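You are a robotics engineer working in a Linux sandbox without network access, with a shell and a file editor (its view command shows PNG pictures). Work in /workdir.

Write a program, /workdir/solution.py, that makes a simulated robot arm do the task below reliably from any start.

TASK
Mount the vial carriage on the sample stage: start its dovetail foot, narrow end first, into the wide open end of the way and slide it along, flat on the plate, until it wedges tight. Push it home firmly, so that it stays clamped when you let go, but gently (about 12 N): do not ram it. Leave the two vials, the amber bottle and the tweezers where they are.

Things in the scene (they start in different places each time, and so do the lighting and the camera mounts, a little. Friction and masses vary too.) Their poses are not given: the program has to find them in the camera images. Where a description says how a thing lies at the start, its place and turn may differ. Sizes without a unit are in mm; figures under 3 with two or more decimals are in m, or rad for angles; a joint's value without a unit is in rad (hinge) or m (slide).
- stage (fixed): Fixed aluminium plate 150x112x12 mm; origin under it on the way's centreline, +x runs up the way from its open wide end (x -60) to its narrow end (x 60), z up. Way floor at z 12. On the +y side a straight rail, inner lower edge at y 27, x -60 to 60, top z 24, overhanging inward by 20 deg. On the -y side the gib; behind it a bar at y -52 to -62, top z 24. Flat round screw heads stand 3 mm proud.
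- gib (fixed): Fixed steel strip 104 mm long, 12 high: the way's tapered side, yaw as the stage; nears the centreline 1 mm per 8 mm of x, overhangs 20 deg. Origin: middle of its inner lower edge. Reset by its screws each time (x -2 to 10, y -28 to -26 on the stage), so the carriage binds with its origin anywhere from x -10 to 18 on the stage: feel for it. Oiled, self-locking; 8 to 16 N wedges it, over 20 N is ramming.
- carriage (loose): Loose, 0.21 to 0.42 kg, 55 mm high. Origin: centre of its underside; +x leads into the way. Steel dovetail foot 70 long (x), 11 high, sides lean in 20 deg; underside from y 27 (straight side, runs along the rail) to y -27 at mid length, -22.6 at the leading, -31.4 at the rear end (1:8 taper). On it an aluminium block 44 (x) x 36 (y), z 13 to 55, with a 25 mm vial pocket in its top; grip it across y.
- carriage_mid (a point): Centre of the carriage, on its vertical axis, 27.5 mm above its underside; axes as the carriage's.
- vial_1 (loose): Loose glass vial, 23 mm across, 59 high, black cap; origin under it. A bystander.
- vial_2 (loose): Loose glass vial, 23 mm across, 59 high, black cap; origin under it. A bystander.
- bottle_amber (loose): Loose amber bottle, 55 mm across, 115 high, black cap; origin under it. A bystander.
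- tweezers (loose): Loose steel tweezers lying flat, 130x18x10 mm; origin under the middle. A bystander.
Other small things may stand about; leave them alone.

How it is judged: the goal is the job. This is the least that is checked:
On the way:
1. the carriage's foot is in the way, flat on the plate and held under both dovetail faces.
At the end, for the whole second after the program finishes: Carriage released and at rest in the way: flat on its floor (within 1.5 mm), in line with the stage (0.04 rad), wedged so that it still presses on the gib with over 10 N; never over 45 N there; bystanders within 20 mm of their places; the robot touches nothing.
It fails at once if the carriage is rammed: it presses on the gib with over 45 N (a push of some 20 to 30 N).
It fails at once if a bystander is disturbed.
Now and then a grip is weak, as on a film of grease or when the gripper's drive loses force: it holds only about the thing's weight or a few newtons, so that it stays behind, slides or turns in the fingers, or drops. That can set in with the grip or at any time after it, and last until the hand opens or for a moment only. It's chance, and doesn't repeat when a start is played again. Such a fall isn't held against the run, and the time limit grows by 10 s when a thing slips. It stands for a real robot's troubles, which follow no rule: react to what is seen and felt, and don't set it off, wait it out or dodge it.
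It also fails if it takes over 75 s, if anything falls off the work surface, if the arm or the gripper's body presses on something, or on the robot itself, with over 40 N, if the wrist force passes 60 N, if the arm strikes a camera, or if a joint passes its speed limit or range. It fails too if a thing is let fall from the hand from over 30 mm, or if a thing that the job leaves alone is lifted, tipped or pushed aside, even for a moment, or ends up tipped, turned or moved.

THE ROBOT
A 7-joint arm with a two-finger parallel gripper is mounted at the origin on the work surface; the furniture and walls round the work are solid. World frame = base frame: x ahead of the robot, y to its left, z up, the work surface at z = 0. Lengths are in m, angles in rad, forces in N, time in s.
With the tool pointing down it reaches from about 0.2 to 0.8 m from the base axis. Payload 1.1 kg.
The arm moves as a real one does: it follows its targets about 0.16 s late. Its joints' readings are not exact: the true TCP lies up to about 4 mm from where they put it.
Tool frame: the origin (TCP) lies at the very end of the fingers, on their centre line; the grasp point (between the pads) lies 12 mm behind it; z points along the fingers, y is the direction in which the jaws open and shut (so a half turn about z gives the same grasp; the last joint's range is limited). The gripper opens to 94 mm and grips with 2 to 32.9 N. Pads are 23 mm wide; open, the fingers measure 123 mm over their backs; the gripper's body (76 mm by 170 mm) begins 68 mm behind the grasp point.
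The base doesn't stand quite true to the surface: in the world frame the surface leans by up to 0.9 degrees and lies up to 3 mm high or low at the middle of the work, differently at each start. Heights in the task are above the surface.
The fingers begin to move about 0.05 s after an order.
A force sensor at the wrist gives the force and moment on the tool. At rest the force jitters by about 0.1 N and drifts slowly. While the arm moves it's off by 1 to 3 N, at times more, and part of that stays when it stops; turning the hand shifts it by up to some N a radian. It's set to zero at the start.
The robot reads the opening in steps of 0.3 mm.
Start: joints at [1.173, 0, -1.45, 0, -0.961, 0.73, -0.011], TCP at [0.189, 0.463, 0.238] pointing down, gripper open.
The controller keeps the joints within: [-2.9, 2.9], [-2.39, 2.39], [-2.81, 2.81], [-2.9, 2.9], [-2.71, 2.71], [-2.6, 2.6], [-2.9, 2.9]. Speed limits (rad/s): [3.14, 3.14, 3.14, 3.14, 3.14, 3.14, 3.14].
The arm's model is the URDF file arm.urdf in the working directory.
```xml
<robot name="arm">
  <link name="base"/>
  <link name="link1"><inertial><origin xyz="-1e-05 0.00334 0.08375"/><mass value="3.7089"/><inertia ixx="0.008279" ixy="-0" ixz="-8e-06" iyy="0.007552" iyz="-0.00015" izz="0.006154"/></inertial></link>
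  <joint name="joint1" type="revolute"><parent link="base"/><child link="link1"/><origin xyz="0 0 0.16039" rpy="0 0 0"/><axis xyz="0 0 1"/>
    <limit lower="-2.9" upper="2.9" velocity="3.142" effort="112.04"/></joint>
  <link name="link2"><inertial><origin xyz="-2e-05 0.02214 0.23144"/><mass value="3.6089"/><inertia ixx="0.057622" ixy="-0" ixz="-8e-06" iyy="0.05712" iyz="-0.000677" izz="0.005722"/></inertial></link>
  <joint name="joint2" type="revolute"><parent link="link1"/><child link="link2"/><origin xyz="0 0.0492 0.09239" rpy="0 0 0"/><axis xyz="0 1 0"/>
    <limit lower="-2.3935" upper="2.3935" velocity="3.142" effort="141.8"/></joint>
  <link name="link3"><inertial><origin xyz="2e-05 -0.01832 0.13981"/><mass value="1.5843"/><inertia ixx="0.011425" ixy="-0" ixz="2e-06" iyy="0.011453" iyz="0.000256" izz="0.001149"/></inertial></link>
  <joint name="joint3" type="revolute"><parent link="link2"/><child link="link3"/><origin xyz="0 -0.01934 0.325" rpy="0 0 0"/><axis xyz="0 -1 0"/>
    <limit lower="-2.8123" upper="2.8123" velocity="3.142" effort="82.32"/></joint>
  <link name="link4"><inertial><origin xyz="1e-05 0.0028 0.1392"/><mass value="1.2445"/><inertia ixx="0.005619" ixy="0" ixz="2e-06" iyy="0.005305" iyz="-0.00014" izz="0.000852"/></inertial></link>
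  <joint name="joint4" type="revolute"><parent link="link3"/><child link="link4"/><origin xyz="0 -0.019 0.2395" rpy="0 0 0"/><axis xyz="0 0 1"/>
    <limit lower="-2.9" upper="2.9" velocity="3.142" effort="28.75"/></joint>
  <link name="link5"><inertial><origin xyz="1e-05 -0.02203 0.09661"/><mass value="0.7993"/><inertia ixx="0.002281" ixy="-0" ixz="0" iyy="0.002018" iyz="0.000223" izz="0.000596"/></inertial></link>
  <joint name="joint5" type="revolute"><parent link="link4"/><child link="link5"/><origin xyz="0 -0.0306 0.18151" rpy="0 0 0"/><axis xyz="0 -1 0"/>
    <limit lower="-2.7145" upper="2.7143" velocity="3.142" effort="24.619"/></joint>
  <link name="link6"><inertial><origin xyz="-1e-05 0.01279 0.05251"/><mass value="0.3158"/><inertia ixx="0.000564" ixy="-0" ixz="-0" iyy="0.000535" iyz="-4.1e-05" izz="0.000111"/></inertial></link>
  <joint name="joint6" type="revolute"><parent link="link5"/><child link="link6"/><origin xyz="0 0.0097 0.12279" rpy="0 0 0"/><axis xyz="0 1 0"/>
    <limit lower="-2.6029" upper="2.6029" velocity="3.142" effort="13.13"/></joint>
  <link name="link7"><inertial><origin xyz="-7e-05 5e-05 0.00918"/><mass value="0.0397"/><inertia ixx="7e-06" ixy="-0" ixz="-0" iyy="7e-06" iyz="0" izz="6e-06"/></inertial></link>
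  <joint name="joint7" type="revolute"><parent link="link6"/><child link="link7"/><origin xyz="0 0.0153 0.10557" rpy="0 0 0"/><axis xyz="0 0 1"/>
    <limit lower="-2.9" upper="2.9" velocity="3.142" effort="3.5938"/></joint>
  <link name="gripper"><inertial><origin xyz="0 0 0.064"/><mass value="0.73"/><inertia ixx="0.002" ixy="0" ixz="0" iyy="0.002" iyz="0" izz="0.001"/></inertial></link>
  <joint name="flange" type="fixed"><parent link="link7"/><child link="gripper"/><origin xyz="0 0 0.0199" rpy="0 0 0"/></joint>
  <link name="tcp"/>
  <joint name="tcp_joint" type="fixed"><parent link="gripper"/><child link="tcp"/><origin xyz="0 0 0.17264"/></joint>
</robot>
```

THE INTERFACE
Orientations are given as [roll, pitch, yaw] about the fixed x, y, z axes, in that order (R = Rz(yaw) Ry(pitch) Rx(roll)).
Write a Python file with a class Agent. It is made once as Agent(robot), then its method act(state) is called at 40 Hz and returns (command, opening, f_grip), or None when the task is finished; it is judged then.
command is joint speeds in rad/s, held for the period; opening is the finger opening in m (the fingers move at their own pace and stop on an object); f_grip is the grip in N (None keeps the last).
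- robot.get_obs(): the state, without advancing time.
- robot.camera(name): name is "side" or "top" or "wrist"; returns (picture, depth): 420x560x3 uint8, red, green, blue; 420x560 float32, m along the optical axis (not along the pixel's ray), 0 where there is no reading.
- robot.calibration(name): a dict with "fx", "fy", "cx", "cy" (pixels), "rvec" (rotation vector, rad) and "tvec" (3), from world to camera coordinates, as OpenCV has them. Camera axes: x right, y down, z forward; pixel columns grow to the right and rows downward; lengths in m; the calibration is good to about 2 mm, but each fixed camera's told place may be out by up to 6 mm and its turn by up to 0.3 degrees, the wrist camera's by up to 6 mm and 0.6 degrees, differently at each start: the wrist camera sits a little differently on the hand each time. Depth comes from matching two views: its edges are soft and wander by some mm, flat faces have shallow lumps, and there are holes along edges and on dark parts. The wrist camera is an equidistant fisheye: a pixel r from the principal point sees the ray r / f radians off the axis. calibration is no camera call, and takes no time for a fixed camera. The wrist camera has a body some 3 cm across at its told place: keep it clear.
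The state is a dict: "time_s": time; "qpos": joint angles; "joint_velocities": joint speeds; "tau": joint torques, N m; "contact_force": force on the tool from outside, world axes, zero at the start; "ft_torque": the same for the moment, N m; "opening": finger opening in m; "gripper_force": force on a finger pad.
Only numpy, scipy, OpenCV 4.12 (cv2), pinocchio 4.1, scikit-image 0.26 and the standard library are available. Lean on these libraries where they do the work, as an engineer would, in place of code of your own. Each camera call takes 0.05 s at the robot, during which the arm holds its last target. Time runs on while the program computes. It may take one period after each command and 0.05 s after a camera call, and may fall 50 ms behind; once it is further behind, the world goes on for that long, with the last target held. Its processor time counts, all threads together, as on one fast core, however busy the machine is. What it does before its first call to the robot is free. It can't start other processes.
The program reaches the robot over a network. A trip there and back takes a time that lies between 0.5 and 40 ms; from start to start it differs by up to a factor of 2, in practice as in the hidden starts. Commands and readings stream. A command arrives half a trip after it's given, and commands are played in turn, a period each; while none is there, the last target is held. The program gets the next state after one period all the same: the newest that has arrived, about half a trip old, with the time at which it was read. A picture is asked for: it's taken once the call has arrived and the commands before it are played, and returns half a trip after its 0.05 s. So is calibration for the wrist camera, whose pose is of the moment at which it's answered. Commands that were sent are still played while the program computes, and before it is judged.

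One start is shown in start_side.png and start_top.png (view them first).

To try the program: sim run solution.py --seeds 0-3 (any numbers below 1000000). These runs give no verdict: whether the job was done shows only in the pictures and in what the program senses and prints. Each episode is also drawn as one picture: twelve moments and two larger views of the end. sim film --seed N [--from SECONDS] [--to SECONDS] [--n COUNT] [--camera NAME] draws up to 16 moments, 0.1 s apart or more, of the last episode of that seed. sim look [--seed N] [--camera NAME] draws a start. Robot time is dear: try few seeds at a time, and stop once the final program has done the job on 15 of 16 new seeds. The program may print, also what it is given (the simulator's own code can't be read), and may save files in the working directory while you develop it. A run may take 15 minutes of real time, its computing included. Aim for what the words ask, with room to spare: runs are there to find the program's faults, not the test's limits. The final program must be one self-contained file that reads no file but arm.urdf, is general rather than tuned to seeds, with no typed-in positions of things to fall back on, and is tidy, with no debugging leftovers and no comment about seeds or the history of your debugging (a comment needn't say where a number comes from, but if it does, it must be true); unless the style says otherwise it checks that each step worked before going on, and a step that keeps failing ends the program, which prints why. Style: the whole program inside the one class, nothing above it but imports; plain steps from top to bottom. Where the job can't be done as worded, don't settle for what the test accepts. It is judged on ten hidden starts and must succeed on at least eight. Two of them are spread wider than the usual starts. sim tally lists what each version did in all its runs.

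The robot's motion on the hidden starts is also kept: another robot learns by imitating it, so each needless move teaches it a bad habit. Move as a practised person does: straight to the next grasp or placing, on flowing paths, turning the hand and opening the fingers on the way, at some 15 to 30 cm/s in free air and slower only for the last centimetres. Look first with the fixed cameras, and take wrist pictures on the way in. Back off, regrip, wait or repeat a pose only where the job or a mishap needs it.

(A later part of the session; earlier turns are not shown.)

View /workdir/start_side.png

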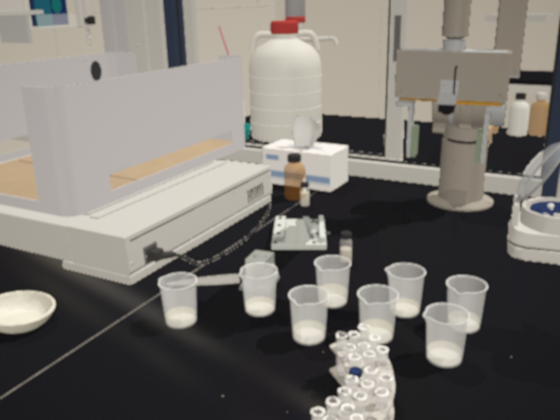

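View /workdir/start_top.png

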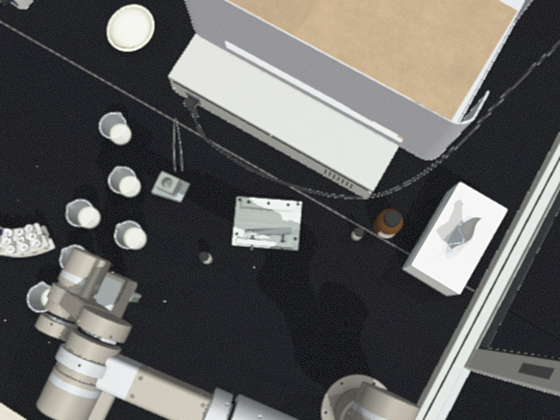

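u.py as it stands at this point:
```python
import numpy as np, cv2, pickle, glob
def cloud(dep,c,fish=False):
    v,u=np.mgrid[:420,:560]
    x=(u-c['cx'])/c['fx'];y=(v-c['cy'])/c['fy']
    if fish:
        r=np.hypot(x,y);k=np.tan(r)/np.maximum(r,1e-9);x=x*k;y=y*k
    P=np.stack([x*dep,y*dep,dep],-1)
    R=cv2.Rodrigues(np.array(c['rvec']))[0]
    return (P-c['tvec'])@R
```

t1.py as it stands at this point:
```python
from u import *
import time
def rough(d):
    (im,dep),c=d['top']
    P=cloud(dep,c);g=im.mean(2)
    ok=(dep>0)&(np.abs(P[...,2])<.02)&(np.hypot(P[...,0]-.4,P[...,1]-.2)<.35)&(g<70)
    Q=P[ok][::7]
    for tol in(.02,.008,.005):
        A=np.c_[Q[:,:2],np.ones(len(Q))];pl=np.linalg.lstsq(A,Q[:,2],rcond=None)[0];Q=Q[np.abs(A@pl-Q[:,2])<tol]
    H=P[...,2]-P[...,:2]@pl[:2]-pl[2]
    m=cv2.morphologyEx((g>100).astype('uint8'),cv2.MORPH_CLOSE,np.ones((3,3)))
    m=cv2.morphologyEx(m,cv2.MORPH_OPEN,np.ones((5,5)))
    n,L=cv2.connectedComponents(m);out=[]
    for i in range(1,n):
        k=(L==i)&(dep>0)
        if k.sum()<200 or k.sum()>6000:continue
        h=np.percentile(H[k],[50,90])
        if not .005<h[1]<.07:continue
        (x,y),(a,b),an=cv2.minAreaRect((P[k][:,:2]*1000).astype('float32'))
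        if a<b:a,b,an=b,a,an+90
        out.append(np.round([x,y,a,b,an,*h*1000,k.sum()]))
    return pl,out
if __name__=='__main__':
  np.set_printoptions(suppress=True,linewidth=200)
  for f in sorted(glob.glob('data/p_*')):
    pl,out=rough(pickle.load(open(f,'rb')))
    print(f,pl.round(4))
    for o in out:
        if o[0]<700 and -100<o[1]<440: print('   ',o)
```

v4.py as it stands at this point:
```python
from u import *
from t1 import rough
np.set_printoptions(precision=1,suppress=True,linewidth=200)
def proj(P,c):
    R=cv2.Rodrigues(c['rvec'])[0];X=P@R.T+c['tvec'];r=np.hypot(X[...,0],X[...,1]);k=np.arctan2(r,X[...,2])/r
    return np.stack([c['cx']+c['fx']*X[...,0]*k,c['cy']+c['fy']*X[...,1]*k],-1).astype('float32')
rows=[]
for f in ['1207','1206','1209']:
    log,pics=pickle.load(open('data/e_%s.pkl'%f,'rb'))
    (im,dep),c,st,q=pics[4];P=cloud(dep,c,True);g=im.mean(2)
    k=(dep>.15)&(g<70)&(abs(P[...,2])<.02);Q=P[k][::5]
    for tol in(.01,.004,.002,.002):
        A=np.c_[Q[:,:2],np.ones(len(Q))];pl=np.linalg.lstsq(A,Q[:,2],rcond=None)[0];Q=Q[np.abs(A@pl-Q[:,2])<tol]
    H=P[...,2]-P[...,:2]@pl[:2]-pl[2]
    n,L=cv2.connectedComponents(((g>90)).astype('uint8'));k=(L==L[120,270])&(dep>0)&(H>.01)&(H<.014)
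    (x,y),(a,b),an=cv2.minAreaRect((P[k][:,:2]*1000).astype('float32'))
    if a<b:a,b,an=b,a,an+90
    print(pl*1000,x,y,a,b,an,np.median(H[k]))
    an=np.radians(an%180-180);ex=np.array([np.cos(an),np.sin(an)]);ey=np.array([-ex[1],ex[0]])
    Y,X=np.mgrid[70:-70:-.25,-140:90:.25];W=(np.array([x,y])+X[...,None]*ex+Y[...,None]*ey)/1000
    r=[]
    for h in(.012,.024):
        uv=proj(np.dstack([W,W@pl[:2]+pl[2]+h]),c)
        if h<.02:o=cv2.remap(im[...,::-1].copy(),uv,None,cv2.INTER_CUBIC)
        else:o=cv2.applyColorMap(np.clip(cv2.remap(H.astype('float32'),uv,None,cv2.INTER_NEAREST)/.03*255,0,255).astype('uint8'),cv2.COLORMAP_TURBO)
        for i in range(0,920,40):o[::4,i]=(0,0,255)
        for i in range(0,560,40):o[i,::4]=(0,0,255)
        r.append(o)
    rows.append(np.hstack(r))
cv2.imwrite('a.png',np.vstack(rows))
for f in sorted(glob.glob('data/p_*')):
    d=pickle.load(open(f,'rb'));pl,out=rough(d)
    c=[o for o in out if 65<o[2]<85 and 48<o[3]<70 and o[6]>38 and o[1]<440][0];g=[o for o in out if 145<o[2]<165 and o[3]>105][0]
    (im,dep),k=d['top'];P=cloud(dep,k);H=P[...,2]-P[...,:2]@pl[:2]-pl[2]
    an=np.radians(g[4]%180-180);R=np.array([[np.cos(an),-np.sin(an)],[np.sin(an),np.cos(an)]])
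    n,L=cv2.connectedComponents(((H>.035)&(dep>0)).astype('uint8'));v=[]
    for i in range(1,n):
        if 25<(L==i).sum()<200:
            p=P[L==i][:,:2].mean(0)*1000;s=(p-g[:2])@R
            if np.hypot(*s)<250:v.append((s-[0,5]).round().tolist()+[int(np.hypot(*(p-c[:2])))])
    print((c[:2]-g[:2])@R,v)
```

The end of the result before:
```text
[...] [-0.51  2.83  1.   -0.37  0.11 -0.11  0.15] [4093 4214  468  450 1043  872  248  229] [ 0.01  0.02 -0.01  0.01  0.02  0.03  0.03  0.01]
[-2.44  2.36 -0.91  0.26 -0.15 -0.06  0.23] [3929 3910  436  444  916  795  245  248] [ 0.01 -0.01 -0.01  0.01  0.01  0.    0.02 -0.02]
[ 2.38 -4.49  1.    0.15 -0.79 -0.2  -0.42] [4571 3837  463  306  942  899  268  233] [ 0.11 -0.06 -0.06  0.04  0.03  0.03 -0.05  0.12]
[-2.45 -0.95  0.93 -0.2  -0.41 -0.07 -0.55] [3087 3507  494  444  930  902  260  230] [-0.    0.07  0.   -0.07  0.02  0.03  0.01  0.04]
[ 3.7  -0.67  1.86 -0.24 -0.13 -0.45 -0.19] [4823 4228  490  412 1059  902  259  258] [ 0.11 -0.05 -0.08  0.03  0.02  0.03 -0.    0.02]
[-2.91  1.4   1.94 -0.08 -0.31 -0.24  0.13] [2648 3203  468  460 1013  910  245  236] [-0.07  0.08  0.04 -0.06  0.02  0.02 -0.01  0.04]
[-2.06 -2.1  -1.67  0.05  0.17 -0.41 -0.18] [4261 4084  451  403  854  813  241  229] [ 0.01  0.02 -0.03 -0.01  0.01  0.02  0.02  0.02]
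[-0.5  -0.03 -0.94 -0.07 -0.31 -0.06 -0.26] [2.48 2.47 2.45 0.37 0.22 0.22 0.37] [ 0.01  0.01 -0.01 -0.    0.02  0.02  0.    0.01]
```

```bash
cd /workdir; python -c "import matplotlib" ; cat > pl.py <<'E'
import numpy as np, cv2
COL=[(0,0,220),(0,150,0),(220,0,0),(0,140,220),(180,0,180),(150,150,0),(0,0,0)]
def plot(t,Y,title,w=900,h=220,lim=None):
    Y=np.array(Y,float).reshape(len(t),-1);o=np.full((h,w,3),255,'uint8');lo,hi=lim or (np.nanmin(Y),np.nanmax(Y));hi+=1e-9
    X=lambda a:(50+(a-t[0])/(t[-1]-t[0])*(w-55));V=lambda a:h-15-(a-lo)/(hi-lo)*(h-30)
    s=10**np.floor(np.log10((hi-lo)/3));s*=(1 if (hi-lo)/s<8 else 2 if (hi-lo)/s<16 else 5)
    for y in np.arange(np.ceil(lo/s),hi/s)*s: cv2.line(o,(50,int(V(y))),(w,int(V(y))),(220,220,220));cv2.putText(o,'%.3g'%y,(2,int(V(y))+4),0,.4,(0,0,0))
    for x in np.arange(np.ceil(t[0]),t[-1]): cv2.line(o,(int(X(x)),0),(int(X(x)),h-15),(220,220,220));cv2.putText(o,'%g'%x,(int(X(x)),h-2),0,.4,(0,0,0))
    for i in range(Y.shape[1]):cv2.polylines(o,[np.c_[X(np.array(t)),V(np.clip(Y[:,i],lo,hi))].astype('int32')],False,COL[i%7],1,cv2.LINE_AA)
    cv2.putText(o,title,(60,12),0,.45,(0,0,0));return o
E
cat > v7.py <<'E'
from u import *
from pl import *
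import pinocchio as pin
from scipy.optimize import least_squares
m=pin.buildModelFromUrdf('arm.urdf');D=m.createData()
cols=[]
for f in('1206','1208'):
    log,pics=pickle.load(open('data/e_%s.pkl'%f,'rb'))
    t=np.array([s['time_s'] for s,q in log]);Q=np.array([s['qpos'] for s,q in log]);C=np.array([q for s,q in log]);tau=np.array([s['tau']-pin.computeGeneralizedGravity(m,D,s['qpos']) for s,q in log])
    tt=np.arange(0,t[-1],.002)
    from scipy.signal import lfilter
    def mod(p,j):
        c=np.interp(tt-p[0],t,C[:,j])-C[0,j];a=np.exp(-.002/p[1]);return np.interp(t,tt,lfilter([1-a],[1,-a],c))+C[0,j]
    p=least_squares(lambda p:mod(p,6)-Q[:,6],[.08,.08]).x;print(p)
    E=np.array([Q[:,j]-mod(p,j) for j in range(7)]).T*1000
    cols.append(np.vstack([plot(t,np.gradient(C,t,axis=0)[:,:6],'v'),plot(t,E,'err mrad'),plot(t,tau,'tau'),plot(t,[s['contact_force'] for s,q in log],'F'),plot(t,[s['ft_torque'] for s,q in log],'M')]))
cv2.imwrite('a.png',np.hstack(cols))
E
python v7.py
```

View /workdir/a.png

```text
[0.08879391 0.08702704]
[0.08866685 0.08720108]
Traceback (most recent call last):
  File "<string>", line 1, in <module>
    import matplotlib
ModuleNotFoundError: No module named 'matplotlib'
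```

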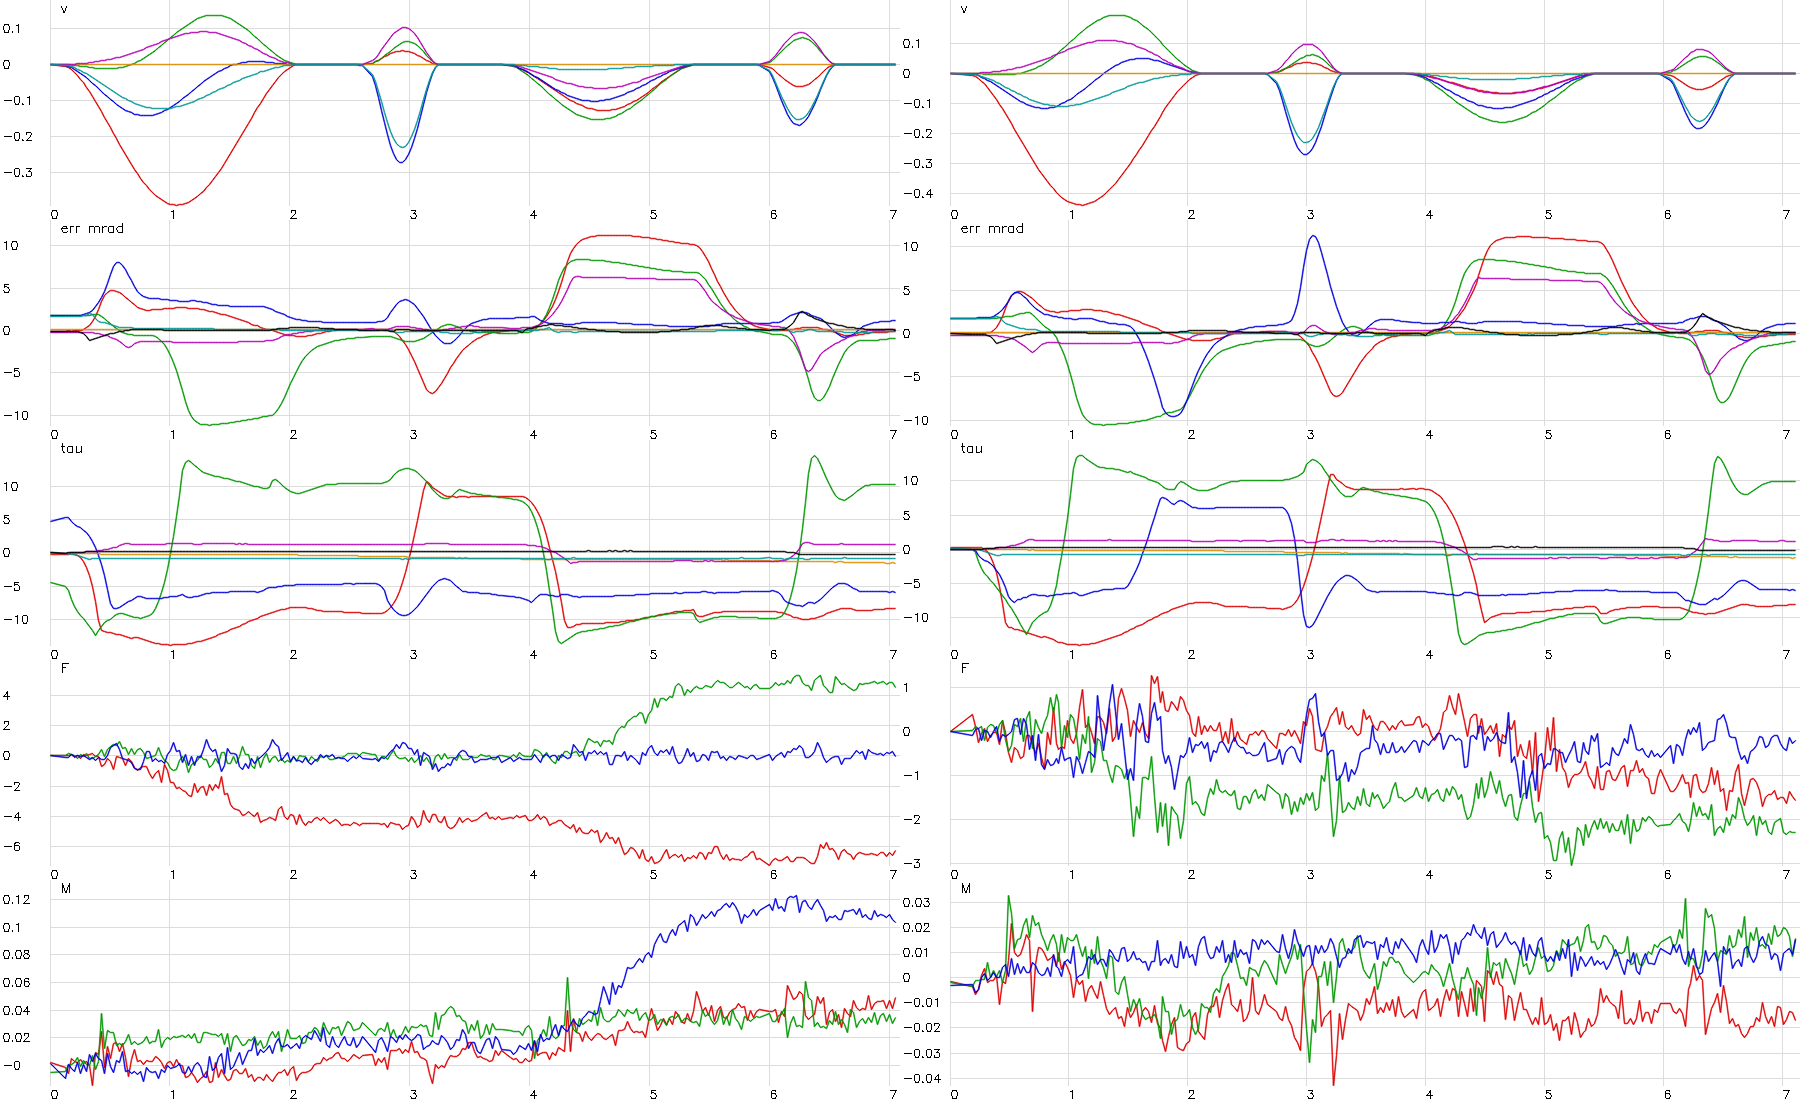

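```bash
cd /workdir; cat > per.py <<'E'
import cv2
import numpy as np
import pinocchio as pin
from scipy import ndimage


class Agent:
    FOOT = [(35, 27, 0), (-35, 27, 0), (-35, -31.4, 0), (35, -22.6, 0),
            (35, 23, 11), (-35, 23, 11), (-35, -27.4, 11), (35, -18.6, 11)]
    RAIL = [(60, 44, 12), (-60, 44, 12), (-60, 27, 12), (60, 27, 12),
            (60, 44, 24), (-60, 44, 24), (-60, 22.6, 24), (60, 22.6, 24)]
    GIB = [(52, 6.5, 0), (-52, -6.5, 0), (-52, -14.5, 0), (52, -1.5, 0),
           (52, 10.9, 12), (-52, -2.1, 12), (-52, -14.5, 12), (52, -1.5, 12)]

    def __init__(self, robot):
        self.robot = robot
        self.arm = pin.buildModelFromUrdf("arm.urdf")
        self.arm_data = self.arm.createData()
        self.tcp = self.arm.getFrameId("tcp")
        self.carriage_model = self.solid(self.FOOT, self.box(-22, 22, -18, 18, 13, 55))
        self.stage_model = self.solid(self.box(-75, 75, -66, 46, 0, 12), self.RAIL, self.box(-66, 66, -62, -52, 12, 24))
        self.gib_model = self.solid(self.GIB)
        self.rays = {}

    @staticmethod
    def box(x0, x1, y0, y1, z0, z1):
        return [(x, y, z) for z in (z0, z1) for x, y in ((x1, y1), (x0, y1), (x0, y0), (x1, y0))]

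    @staticmethod
    def solid(*prisms):
        faces = [(3, 2, 1, 0), (4, 5, 6, 7)] + [(i, (i + 1) % 4, (i + 1) % 4 + 4, i + 4) for i in range(4)]
        edges, spots = [], []
        for corners in np.array(prisms, float) / 1000:
            normals = [np.cross(corners[f[2]] - corners[f[0]], corners[f[3]] - corners[f[1]]) for f in faces]
            normals = [n / np.linalg.norm(n) for n in normals]
            for i, face in enumerate(faces):
                a, b, c, d = corners[list(face)]
                steps = [np.linspace(0.0025 / s, 1 - 0.0025 / s, max(2, int(s / 0.005))) for s in (np.linalg.norm(b - a), np.linalg.norm(d - a))]
                if i:
                    spots += [np.r_[(a + u * (b - a)) * (1 - v) + (d + u * (c - d)) * v, normals[i]] for u in steps[0] for v in steps[1]]
                for j in range(i):
                    shared = corners[[k for k in face if k in faces[j]]]
                    if len(shared) == 2:
                        length = np.linalg.norm(shared[1] - shared[0])
                        along = (shared[1] - shared[0]) / length
                        edges += [np.r_[shared[0] + s * along, along, normals[i], normals[j]] for s in np.arange(0.003, length - 0.0029, 0.002)]
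        return np.reshape(edges, (-1, 4, 3)), np.reshape(spots, (-1, 2, 3))

    def fk(self, q):
        pin.framesForwardKinematics(self.arm, self.arm_data, q)
        return self.arm_data.oMf[self.tcp].copy()

    @staticmethod
    def apply(pose, points):
        return points @ pose.rotation.T + pose.translation

    def make_view(self, name, picture, depth, lens, pose):
        if name not in self.rays:
            v, u = np.indices(depth.shape)
            x, y = (u - lens["cx"]) / lens["fx"], (v - lens["cy"]) / lens["fy"]
            r = np.hypot(x, y) + 1e-9
            k = np.tan(r) / r if name == "wrist" else 1
            self.rays[name] = np.dstack([x * k, y * k, np.ones_like(x)]).astype(np.float32)
        return dict(name=name, lens=lens, pose=pose, depth=depth, grey=cv2.cvtColor(picture, cv2.COLOR_RGB2GRAY).astype(np.float32),
                    cloud=cv2.transform(self.rays[name] * depth[..., None], pose.homogeneous[:3]))

    def project(self, view, points):
        p = self.apply(view["pose"].inverse(), points)
        r = np.hypot(p[..., 0], p[..., 1]) + 1e-12
        k = np.arctan2(r, p[..., 2]) / r if view["name"] == "wrist" else 1 / p[..., 2]
        lens = view["lens"]
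        return np.stack([lens["cx"] + lens["fx"] * k * p[..., 0], lens["cy"] + lens["fy"] * k * p[..., 1]], -1), p[..., 2]

    @staticmethod
    def sample(image, pixels, order=1):
        return ndimage.map_coordinates(image, [pixels[..., 1], pixels[..., 0]], order=order, cval=np.nan)

    def calibrate(self, depth, told):
        faces = [(0, -21.0, (0, 25, -115), (0, 70, -105)), (0, -11.5, (0, 48.5, -47), (0, 54, -12)),
                 (1, 55.65, (-8, 0, -84), (6, 0, -60)), (2, -52.0, (-10, 51, 0), (6, 54.5, 0))]
        points = (self.rays["wrist"] * depth[..., None])[(depth > 0.02) & (depth < 0.17)] * 1000 @ told.rotation.T
        origin = told.translation * 1000
        points = points[np.abs(points[:, 1] + origin[1]) > 19]
        points = points[(points[:, 2] + origin[2] > -98) | (np.arange(len(points)) % 8 == 0)]
        x = np.zeros(7)
        for band, free in [(8, 3)] * 3 + [(4, 3)] * 2 + [(2, 7)] * 2 + [(1.5, 7)] * 2:
            arms = points @ pin.exp3(x[3:6]).T * (1 + x[6])
            folded = arms + origin + x[:3]
            side = np.sign(folded[:, 1])
            folded[:, 1] *= side
            rows = []
            for axis, level, low, high in faces:
                unit = np.eye(3)[axis]
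                near = np.all((folded > low + unit * (level - band)) & (folded < high + unit * (level + band)), axis=1)
                normal = np.outer(side[near] ** (axis == 1), unit)
                miss = level - folded[near, axis]
                weight = 1 / np.sqrt(near.sum() * (1 + (3 * miss / band) ** 2))
                rows.append(np.c_[normal, np.cross(arms[near], normal), np.sum(arms[near] * normal, 1), miss] * weight[:, None])
            rows = np.vstack(rows)
            x[:free] += np.linalg.lstsq(rows[:, :free], rows[:, 7], rcond=None)[0]
        self.dbg=x
        return pin.SE3(pin.exp3(x[3:6]) @ told.rotation, (origin + x[:3]) / 1000), 1 + x[6]

    def fit(self, view, model, pose, free, reach, by_depth=False):
        edges, spots = model
        eye = view["pose"].translation
        depth = view["depth"]
        image = -np.where(depth > 0, depth, cv2.dilate(depth, None, iterations=2)) * 10000 if by_depth else view["grey"]
        for span in reach * np.array([1, 1, 0.6, 0.4, 0.25, 0.25]):
            span = max(span, 0.002)
            sight = pose.actInv(eye) - edges[:, 0]
            e = edges[np.sum(sight * edges[:, 2], 1) * np.sum(sight * edges[:, 3], 1) < 0]
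            sight = pose.actInv(eye) - e[:, 0]
            out = np.cross(e[:, 1], sight)
            out *= (np.sign(np.sum(out * (e[:, 2] + e[:, 3]), 1)) / np.linalg.norm(out, axis=1))[:, None]
            offsets = np.linspace(-1, 1, 25) * (span + 0.001)
            pixels, z = self.project(view, self.apply(pose, e[:, :1] + offsets[:, None] * out[:, None]))
            profile = self.sample(image, pixels)
            fall = np.nan_to_num(profile[:, :-1] - profile[:, 1:]).clip(0)
            peak = ndimage.uniform_filter1d(fall, 3, axis=1).argmax(1)
            middles = (offsets[1:] + offsets[:-1]) / 2
            fall *= np.abs(middles - middles[peak, None]) < 0.0015
            step = fall.sum(1)
            miss = fall @ middles / (step + 1e-6)
            front = np.fmin.reduce(np.where((d := self.sample(depth, pixels, 0)) > 0, d - z, np.nan), axis=1)
            clear = (front > -0.012 - span) & np.isfinite(profile).all(1)
            if not by_depth:
                clear &= profile[:, -1] < 0.6 * profile[:, 0]
            good = clear & (step > 25)
            s = spots[np.sum((pose.actInv(eye) - spots[:, 0]) * spots[:, 1], 1) > 0.5 * np.linalg.norm(pose.actInv(eye))]
            pixels = self.project(view, self.apply(pose, s[:, 0]))[0]
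            seen = np.stack([self.sample(view["cloud"][..., i], pixels, 0) for i in range(3)], 1)
            gap = np.sum((self.apply(pose.inverse(), seen) - s[:, 0]) * s[:, 1], 1)
            on = np.abs(gap) < span + 0.002
            points, normals = np.r_[e[good, 0], s[on, 0]], np.r_[out[good], s[on, 1]]
            error = np.r_[miss[good], gap[on]]
            weight = np.r_[np.ones(good.sum()), np.full(on.sum(), 0.5)] / (1 + (4 * error / span) ** 2) ** 0.75
            rows = np.c_[normals, np.cross(points, normals) / 0.03][:, free] * weight[:, None]
            move = np.zeros(6)
            move[free] = np.linalg.solve(rows.T @ rows + 0.02 * np.eye(len(free)), rows.T @ (error * weight))
            pose = pose * pin.SE3(pin.exp3(move[3:] / 0.03), move[:3])
        self.dbg=(e,good,miss,out,s,on,gap)
        return pose, int(np.sum(good & (np.abs(miss) < 0.0008))), int(np.sum(np.abs(gap) < 0.0015))
E
cat > t2.py <<'E'
from per import *
from t1 import rough
import pickle,time
np.set_printoptions(precision=2,suppress=True,linewidth=200)
A=Agent(None)
def cam(c):return pin.SE3(pin.exp3(c['rvec']),c['tvec']).inverse()
def P(x,y,z,a):return pin.SE3(pin.rpy.rpyToMatrix(0,0,a),np.array([x,y,z]))
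def S(T):return np.r_[T.translation*1000,np.degrees(pin.rpy.matrixToRpy(T.rotation))]
def draw(o,v):
    e,good,miss,out,s,on,gap=A.dbg
    for p,g in zip(A.project(v,A.apply(T,e[:,0]))[0],good):cv2.circle(o,tuple(int(x) for x in (p+.5)*2),1,(0,255,0) if g else (0,0,255),-1)
ims=[]
for f in ('1207','1206','1209','1208'):
    log,pics=pickle.load(open('data/e_%s.pkl'%f,'rb'));pl,out=rough(pics[0])
    c=[o for o in out if 65<o[2]<85 and 48<o[3]<70 and o[6]>38 and o[1]<440][0];g=[o for o in out if 145<o[2]<165 and o[3]>105][0]
    (im,dep),k,st,q=pics[1];told=A.fk(st['qpos']).inverse()*cam(k);A.make_view('wrist',im,dep,k,told)
    t=time.time();mount,sc=A.calibrate(dep,told);print(f,'cal',A.dbg*[1,1,1,57,57,57,100],time.time()-t)
    for i,((im,dep),k,st,q) in enumerate(pics[1:]):
        v=A.make_view('wrist',im,dep*np.float32(sc),k,A.fk(st['qpos'])*mount);o=cv2.resize(im[...,::-1],None,fx=2,fy=2)
        T=P(g[0]/1e3,g[1]/1e3,pl@[g[0]/1e3,g[1]/1e3,1],np.radians(g[4]%180-180))*P(0,.01,0,0)
        t=time.time()
        for r in(.014,.004):T,a,b=A.fit(v,A.stage_model,T,list(range(6)),r)
        draw(o,v)
        if a>30:
            s=T;print(i,'stage',S(T),a,b,'%.3f'%(time.time()-t),end=' ')
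            T,a,b=A.fit(v,A.stage_model,s,list(range(6)),.004,True);print('byd',S(s.inverse()*T)[[0,1,5]],a,end=' ')
            T,a,b=A.fit(v,A.gib_model,s*P(.004,-.027,.012,0),[0,1],.007,True);print('gib',S(s.inverse()*T)[:2],a,b);draw(o,v)
        if i<3:
          best=0
          for fl in(0,np.pi):
            T=P(c[0]/1e3,c[1]/1e3,pl@[c[0]/1e3,c[1]/1e3,1],np.radians(c[4])+fl)
            for r in(.012,.004):T,a,b=A.fit(v,A.carriage_model,T,list(range(6)),r)
            print(i,'     carr',S(T),a,b)
            if a>best:best=a;bb=T,A.dbg
          T,A.dbg=bb;draw(o,v)
        if i in(0,1,3):ims.append(o[:600,400:1120] if i==0 else o[:600,250:970])
cv2.imwrite('a.png',np.vstack([np.hstack(ims[i:i+3]) for i in(0,3,6)]))
E
OMP_NUM_THREADS=1 python t2.py
```

View /workdir/a.png

```text
1207 cal [-1.95  3.2  -0.3   0.43 -0.78  0.05  0.89] 0.04098057746887207
0 stage [ 408.04  209.8     1.31   -0.44    2.03 -103.25] 134 315 0.039 byd [ 0.9  -0.43 -0.04] 140 gib [  8.82 -26.54] 52 24
0      carr [528.14 345.05   5.25   0.82  -1.28  42.59] 137 106
0      carr [ 529.36  343.53    5.66    2.53    1.26 -138.16] 110 91
1      carr [528.93 339.96   6.26   0.56  -1.54  42.37] 100 48
1      carr [ 530.69  338.07    6.57    2.13    1.44 -137.71] 62 47
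2      carr [528.38 339.36   6.65   0.38  -1.43  42.25] 82 57
2      carr [ 530.57  336.97    7.2     2.87    1.23 -137.67] 65 50
3 stage [ 405.96  201.33    5.83    1.26    0.11 -103.29] 316 412 0.030 byd [ 0.03 -0.51 -0.06] 284 gib [  6.95 -26.62] 82 38
4 stage [ 405.81  201.51    5.57    1.04    0.2  -103.29] 303 417 0.028 byd [-0.17 -0.23  0.04] 298 gib [  8.25 -26.59] 74 36
1206 cal [-0.99 -3.7  -0.82  0.08 -0.77  0.22 -0.27] 0.03588247299194336
0 stage [411.43 196.12  -0.61  -0.03   1.94 -73.92] 186 411 0.031 byd [ 0.19  0.02 -0.52] 173 gib [  4.79 -26.42] 33 22
0      carr [412.11 369.52   1.22   2.52  -0.05   7.17] 86 71
0      carr [ 411.55  368.75    1.73   -0.92   -0.54 -175.35] 123 67
1 stage [414.15 191.34   1.59   0.34   1.22 -74.22] 206 395 0.035 byd [ 0.64 -0.19 -0.2 ] 168 gib [  1.75 -28.42] 79 36
1      carr [413.69 366.94   1.95   3.03  -1.74   4.24] 66 39
1      carr [ 413.87  364.33    1.97   -0.27    1.64 -175.29] 101 42
2 stage [413.48 190.65   1.53   0.42   1.23 -74.26] 240 414 0.035 byd [ 1.19 -0.46 -0.26] 209 gib [  2.5 -28.2] 90 37
2      carr [413.27 365.95   2.75   2.43  -0.75   4.75] 68 51
2      carr [ 413.37  364.09    2.67   -0.43    0.66 -175.26] 93 50
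3 stage [412.61 187.86   3.8    0.76  -0.46 -74.09] 241 402 0.033 byd [-0.13 -0.39  0.02] 268 gib [  0.16 -27.83] 70 36
4 stage [413.06 188.03   3.52   0.72  -0.37 -74.12] 211 400 0.037 byd [-0.42 -0.63 -0.34] 242 gib [  0.73 -28.18] 79 37
1209 cal [-3.53  1.01 -2.72 -0.19 -0.63 -0.24 -0.3 ] 0.04290509223937988
0 stage [ 434.27  235.53   -0.19    1.18    2.4  -100.27] 202 280 0.036 byd [ 0.55 -1.91  0.33] 109 gib [  8.71 -30.46] 36 28
0      carr [585.19 415.91   5.89   4.69   2.36  55.26] 67 71
0      carr [ 586.69  414.9     5.84   -0.13    1.17 -127.22] 84 89
1      carr [586.06 411.52   4.49   2.13  -1.47  52.81] 83 52
1      carr [ 587.52  410.41    4.09   -0.19    1.6  -127.12] 117 53
2      carr [585.76 410.92   4.82   1.91  -1.58  53.04] 81 53
2      carr [ 587.    409.98    4.57   -0.24    1.63 -126.99] 113 55
3 stage [ 426.12  228.63    2.58    1.03    0.18 -100.98] 298 429 0.033 byd [-0.01 -0.2   0.02] 279 gib [  4.2  -27.09] 72 36
4 stage [ 426.06  228.8     2.49    1.11    0.36 -101.01] 308 430 0.033 byd [ 0.15 -0.33  0.03] 319 gib [  4.95 -26.9 ] 72 37
1208 cal [ 1.49  1.21  0.78  0.23 -0.59 -0.05 -0.02] 0.03943991661071777
0 stage [397.75 213.02  -3.45   1.28   1.72 -85.22] 185 385 0.039 byd [0.55 0.18 0.19] 130 gib [ -0.61 -27.63] 50 35
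0      carr [439.28 374.68   0.08   1.03  -0.95  -0.86] 140 72
0      carr [439.14 372.24   0.43   2.21   1.14 178.24] 98 47
1 stage [400.05 208.87  -1.98   1.15   1.28 -85.78] 207 412 0.039 byd [ 0.17 -0.95  0.09] 168 gib [  1.07 -28.2 ] 55 28
1      carr [440.89 369.95   1.02   6.37  -1.41  -1.01] 97 34
1      carr [440.89 366.87   0.64  -2.95   1.54 179.2 ] 68 45
2 stage [399.52 208.58  -1.9    1.4    1.27 -85.77] 215 428 0.037 byd [ 0.54 -0.48 -0.06] 196 gib [ -0.53 -28.59] 88 33
2      carr [440.4  369.77   1.57   5.53  -1.12  -1.1 ] 90 40
2      carr [440.41 366.58   0.77  -2.07   1.48 179.  ] 69 46
3 stage [398.21 206.49  -0.48   1.61  -0.04 -85.5 ] 252 451 0.036 byd [ 0.02 -0.4   0.03] 270 gib [ -0.65 -27.58] 76 38
4 stage [398.23 206.46  -0.6    1.65  -0.01 -85.48] 278 466 0.036 byd [-0.21 -0.15 -0.06] 318 gib [ -1.61 -27.84] 80 36
```

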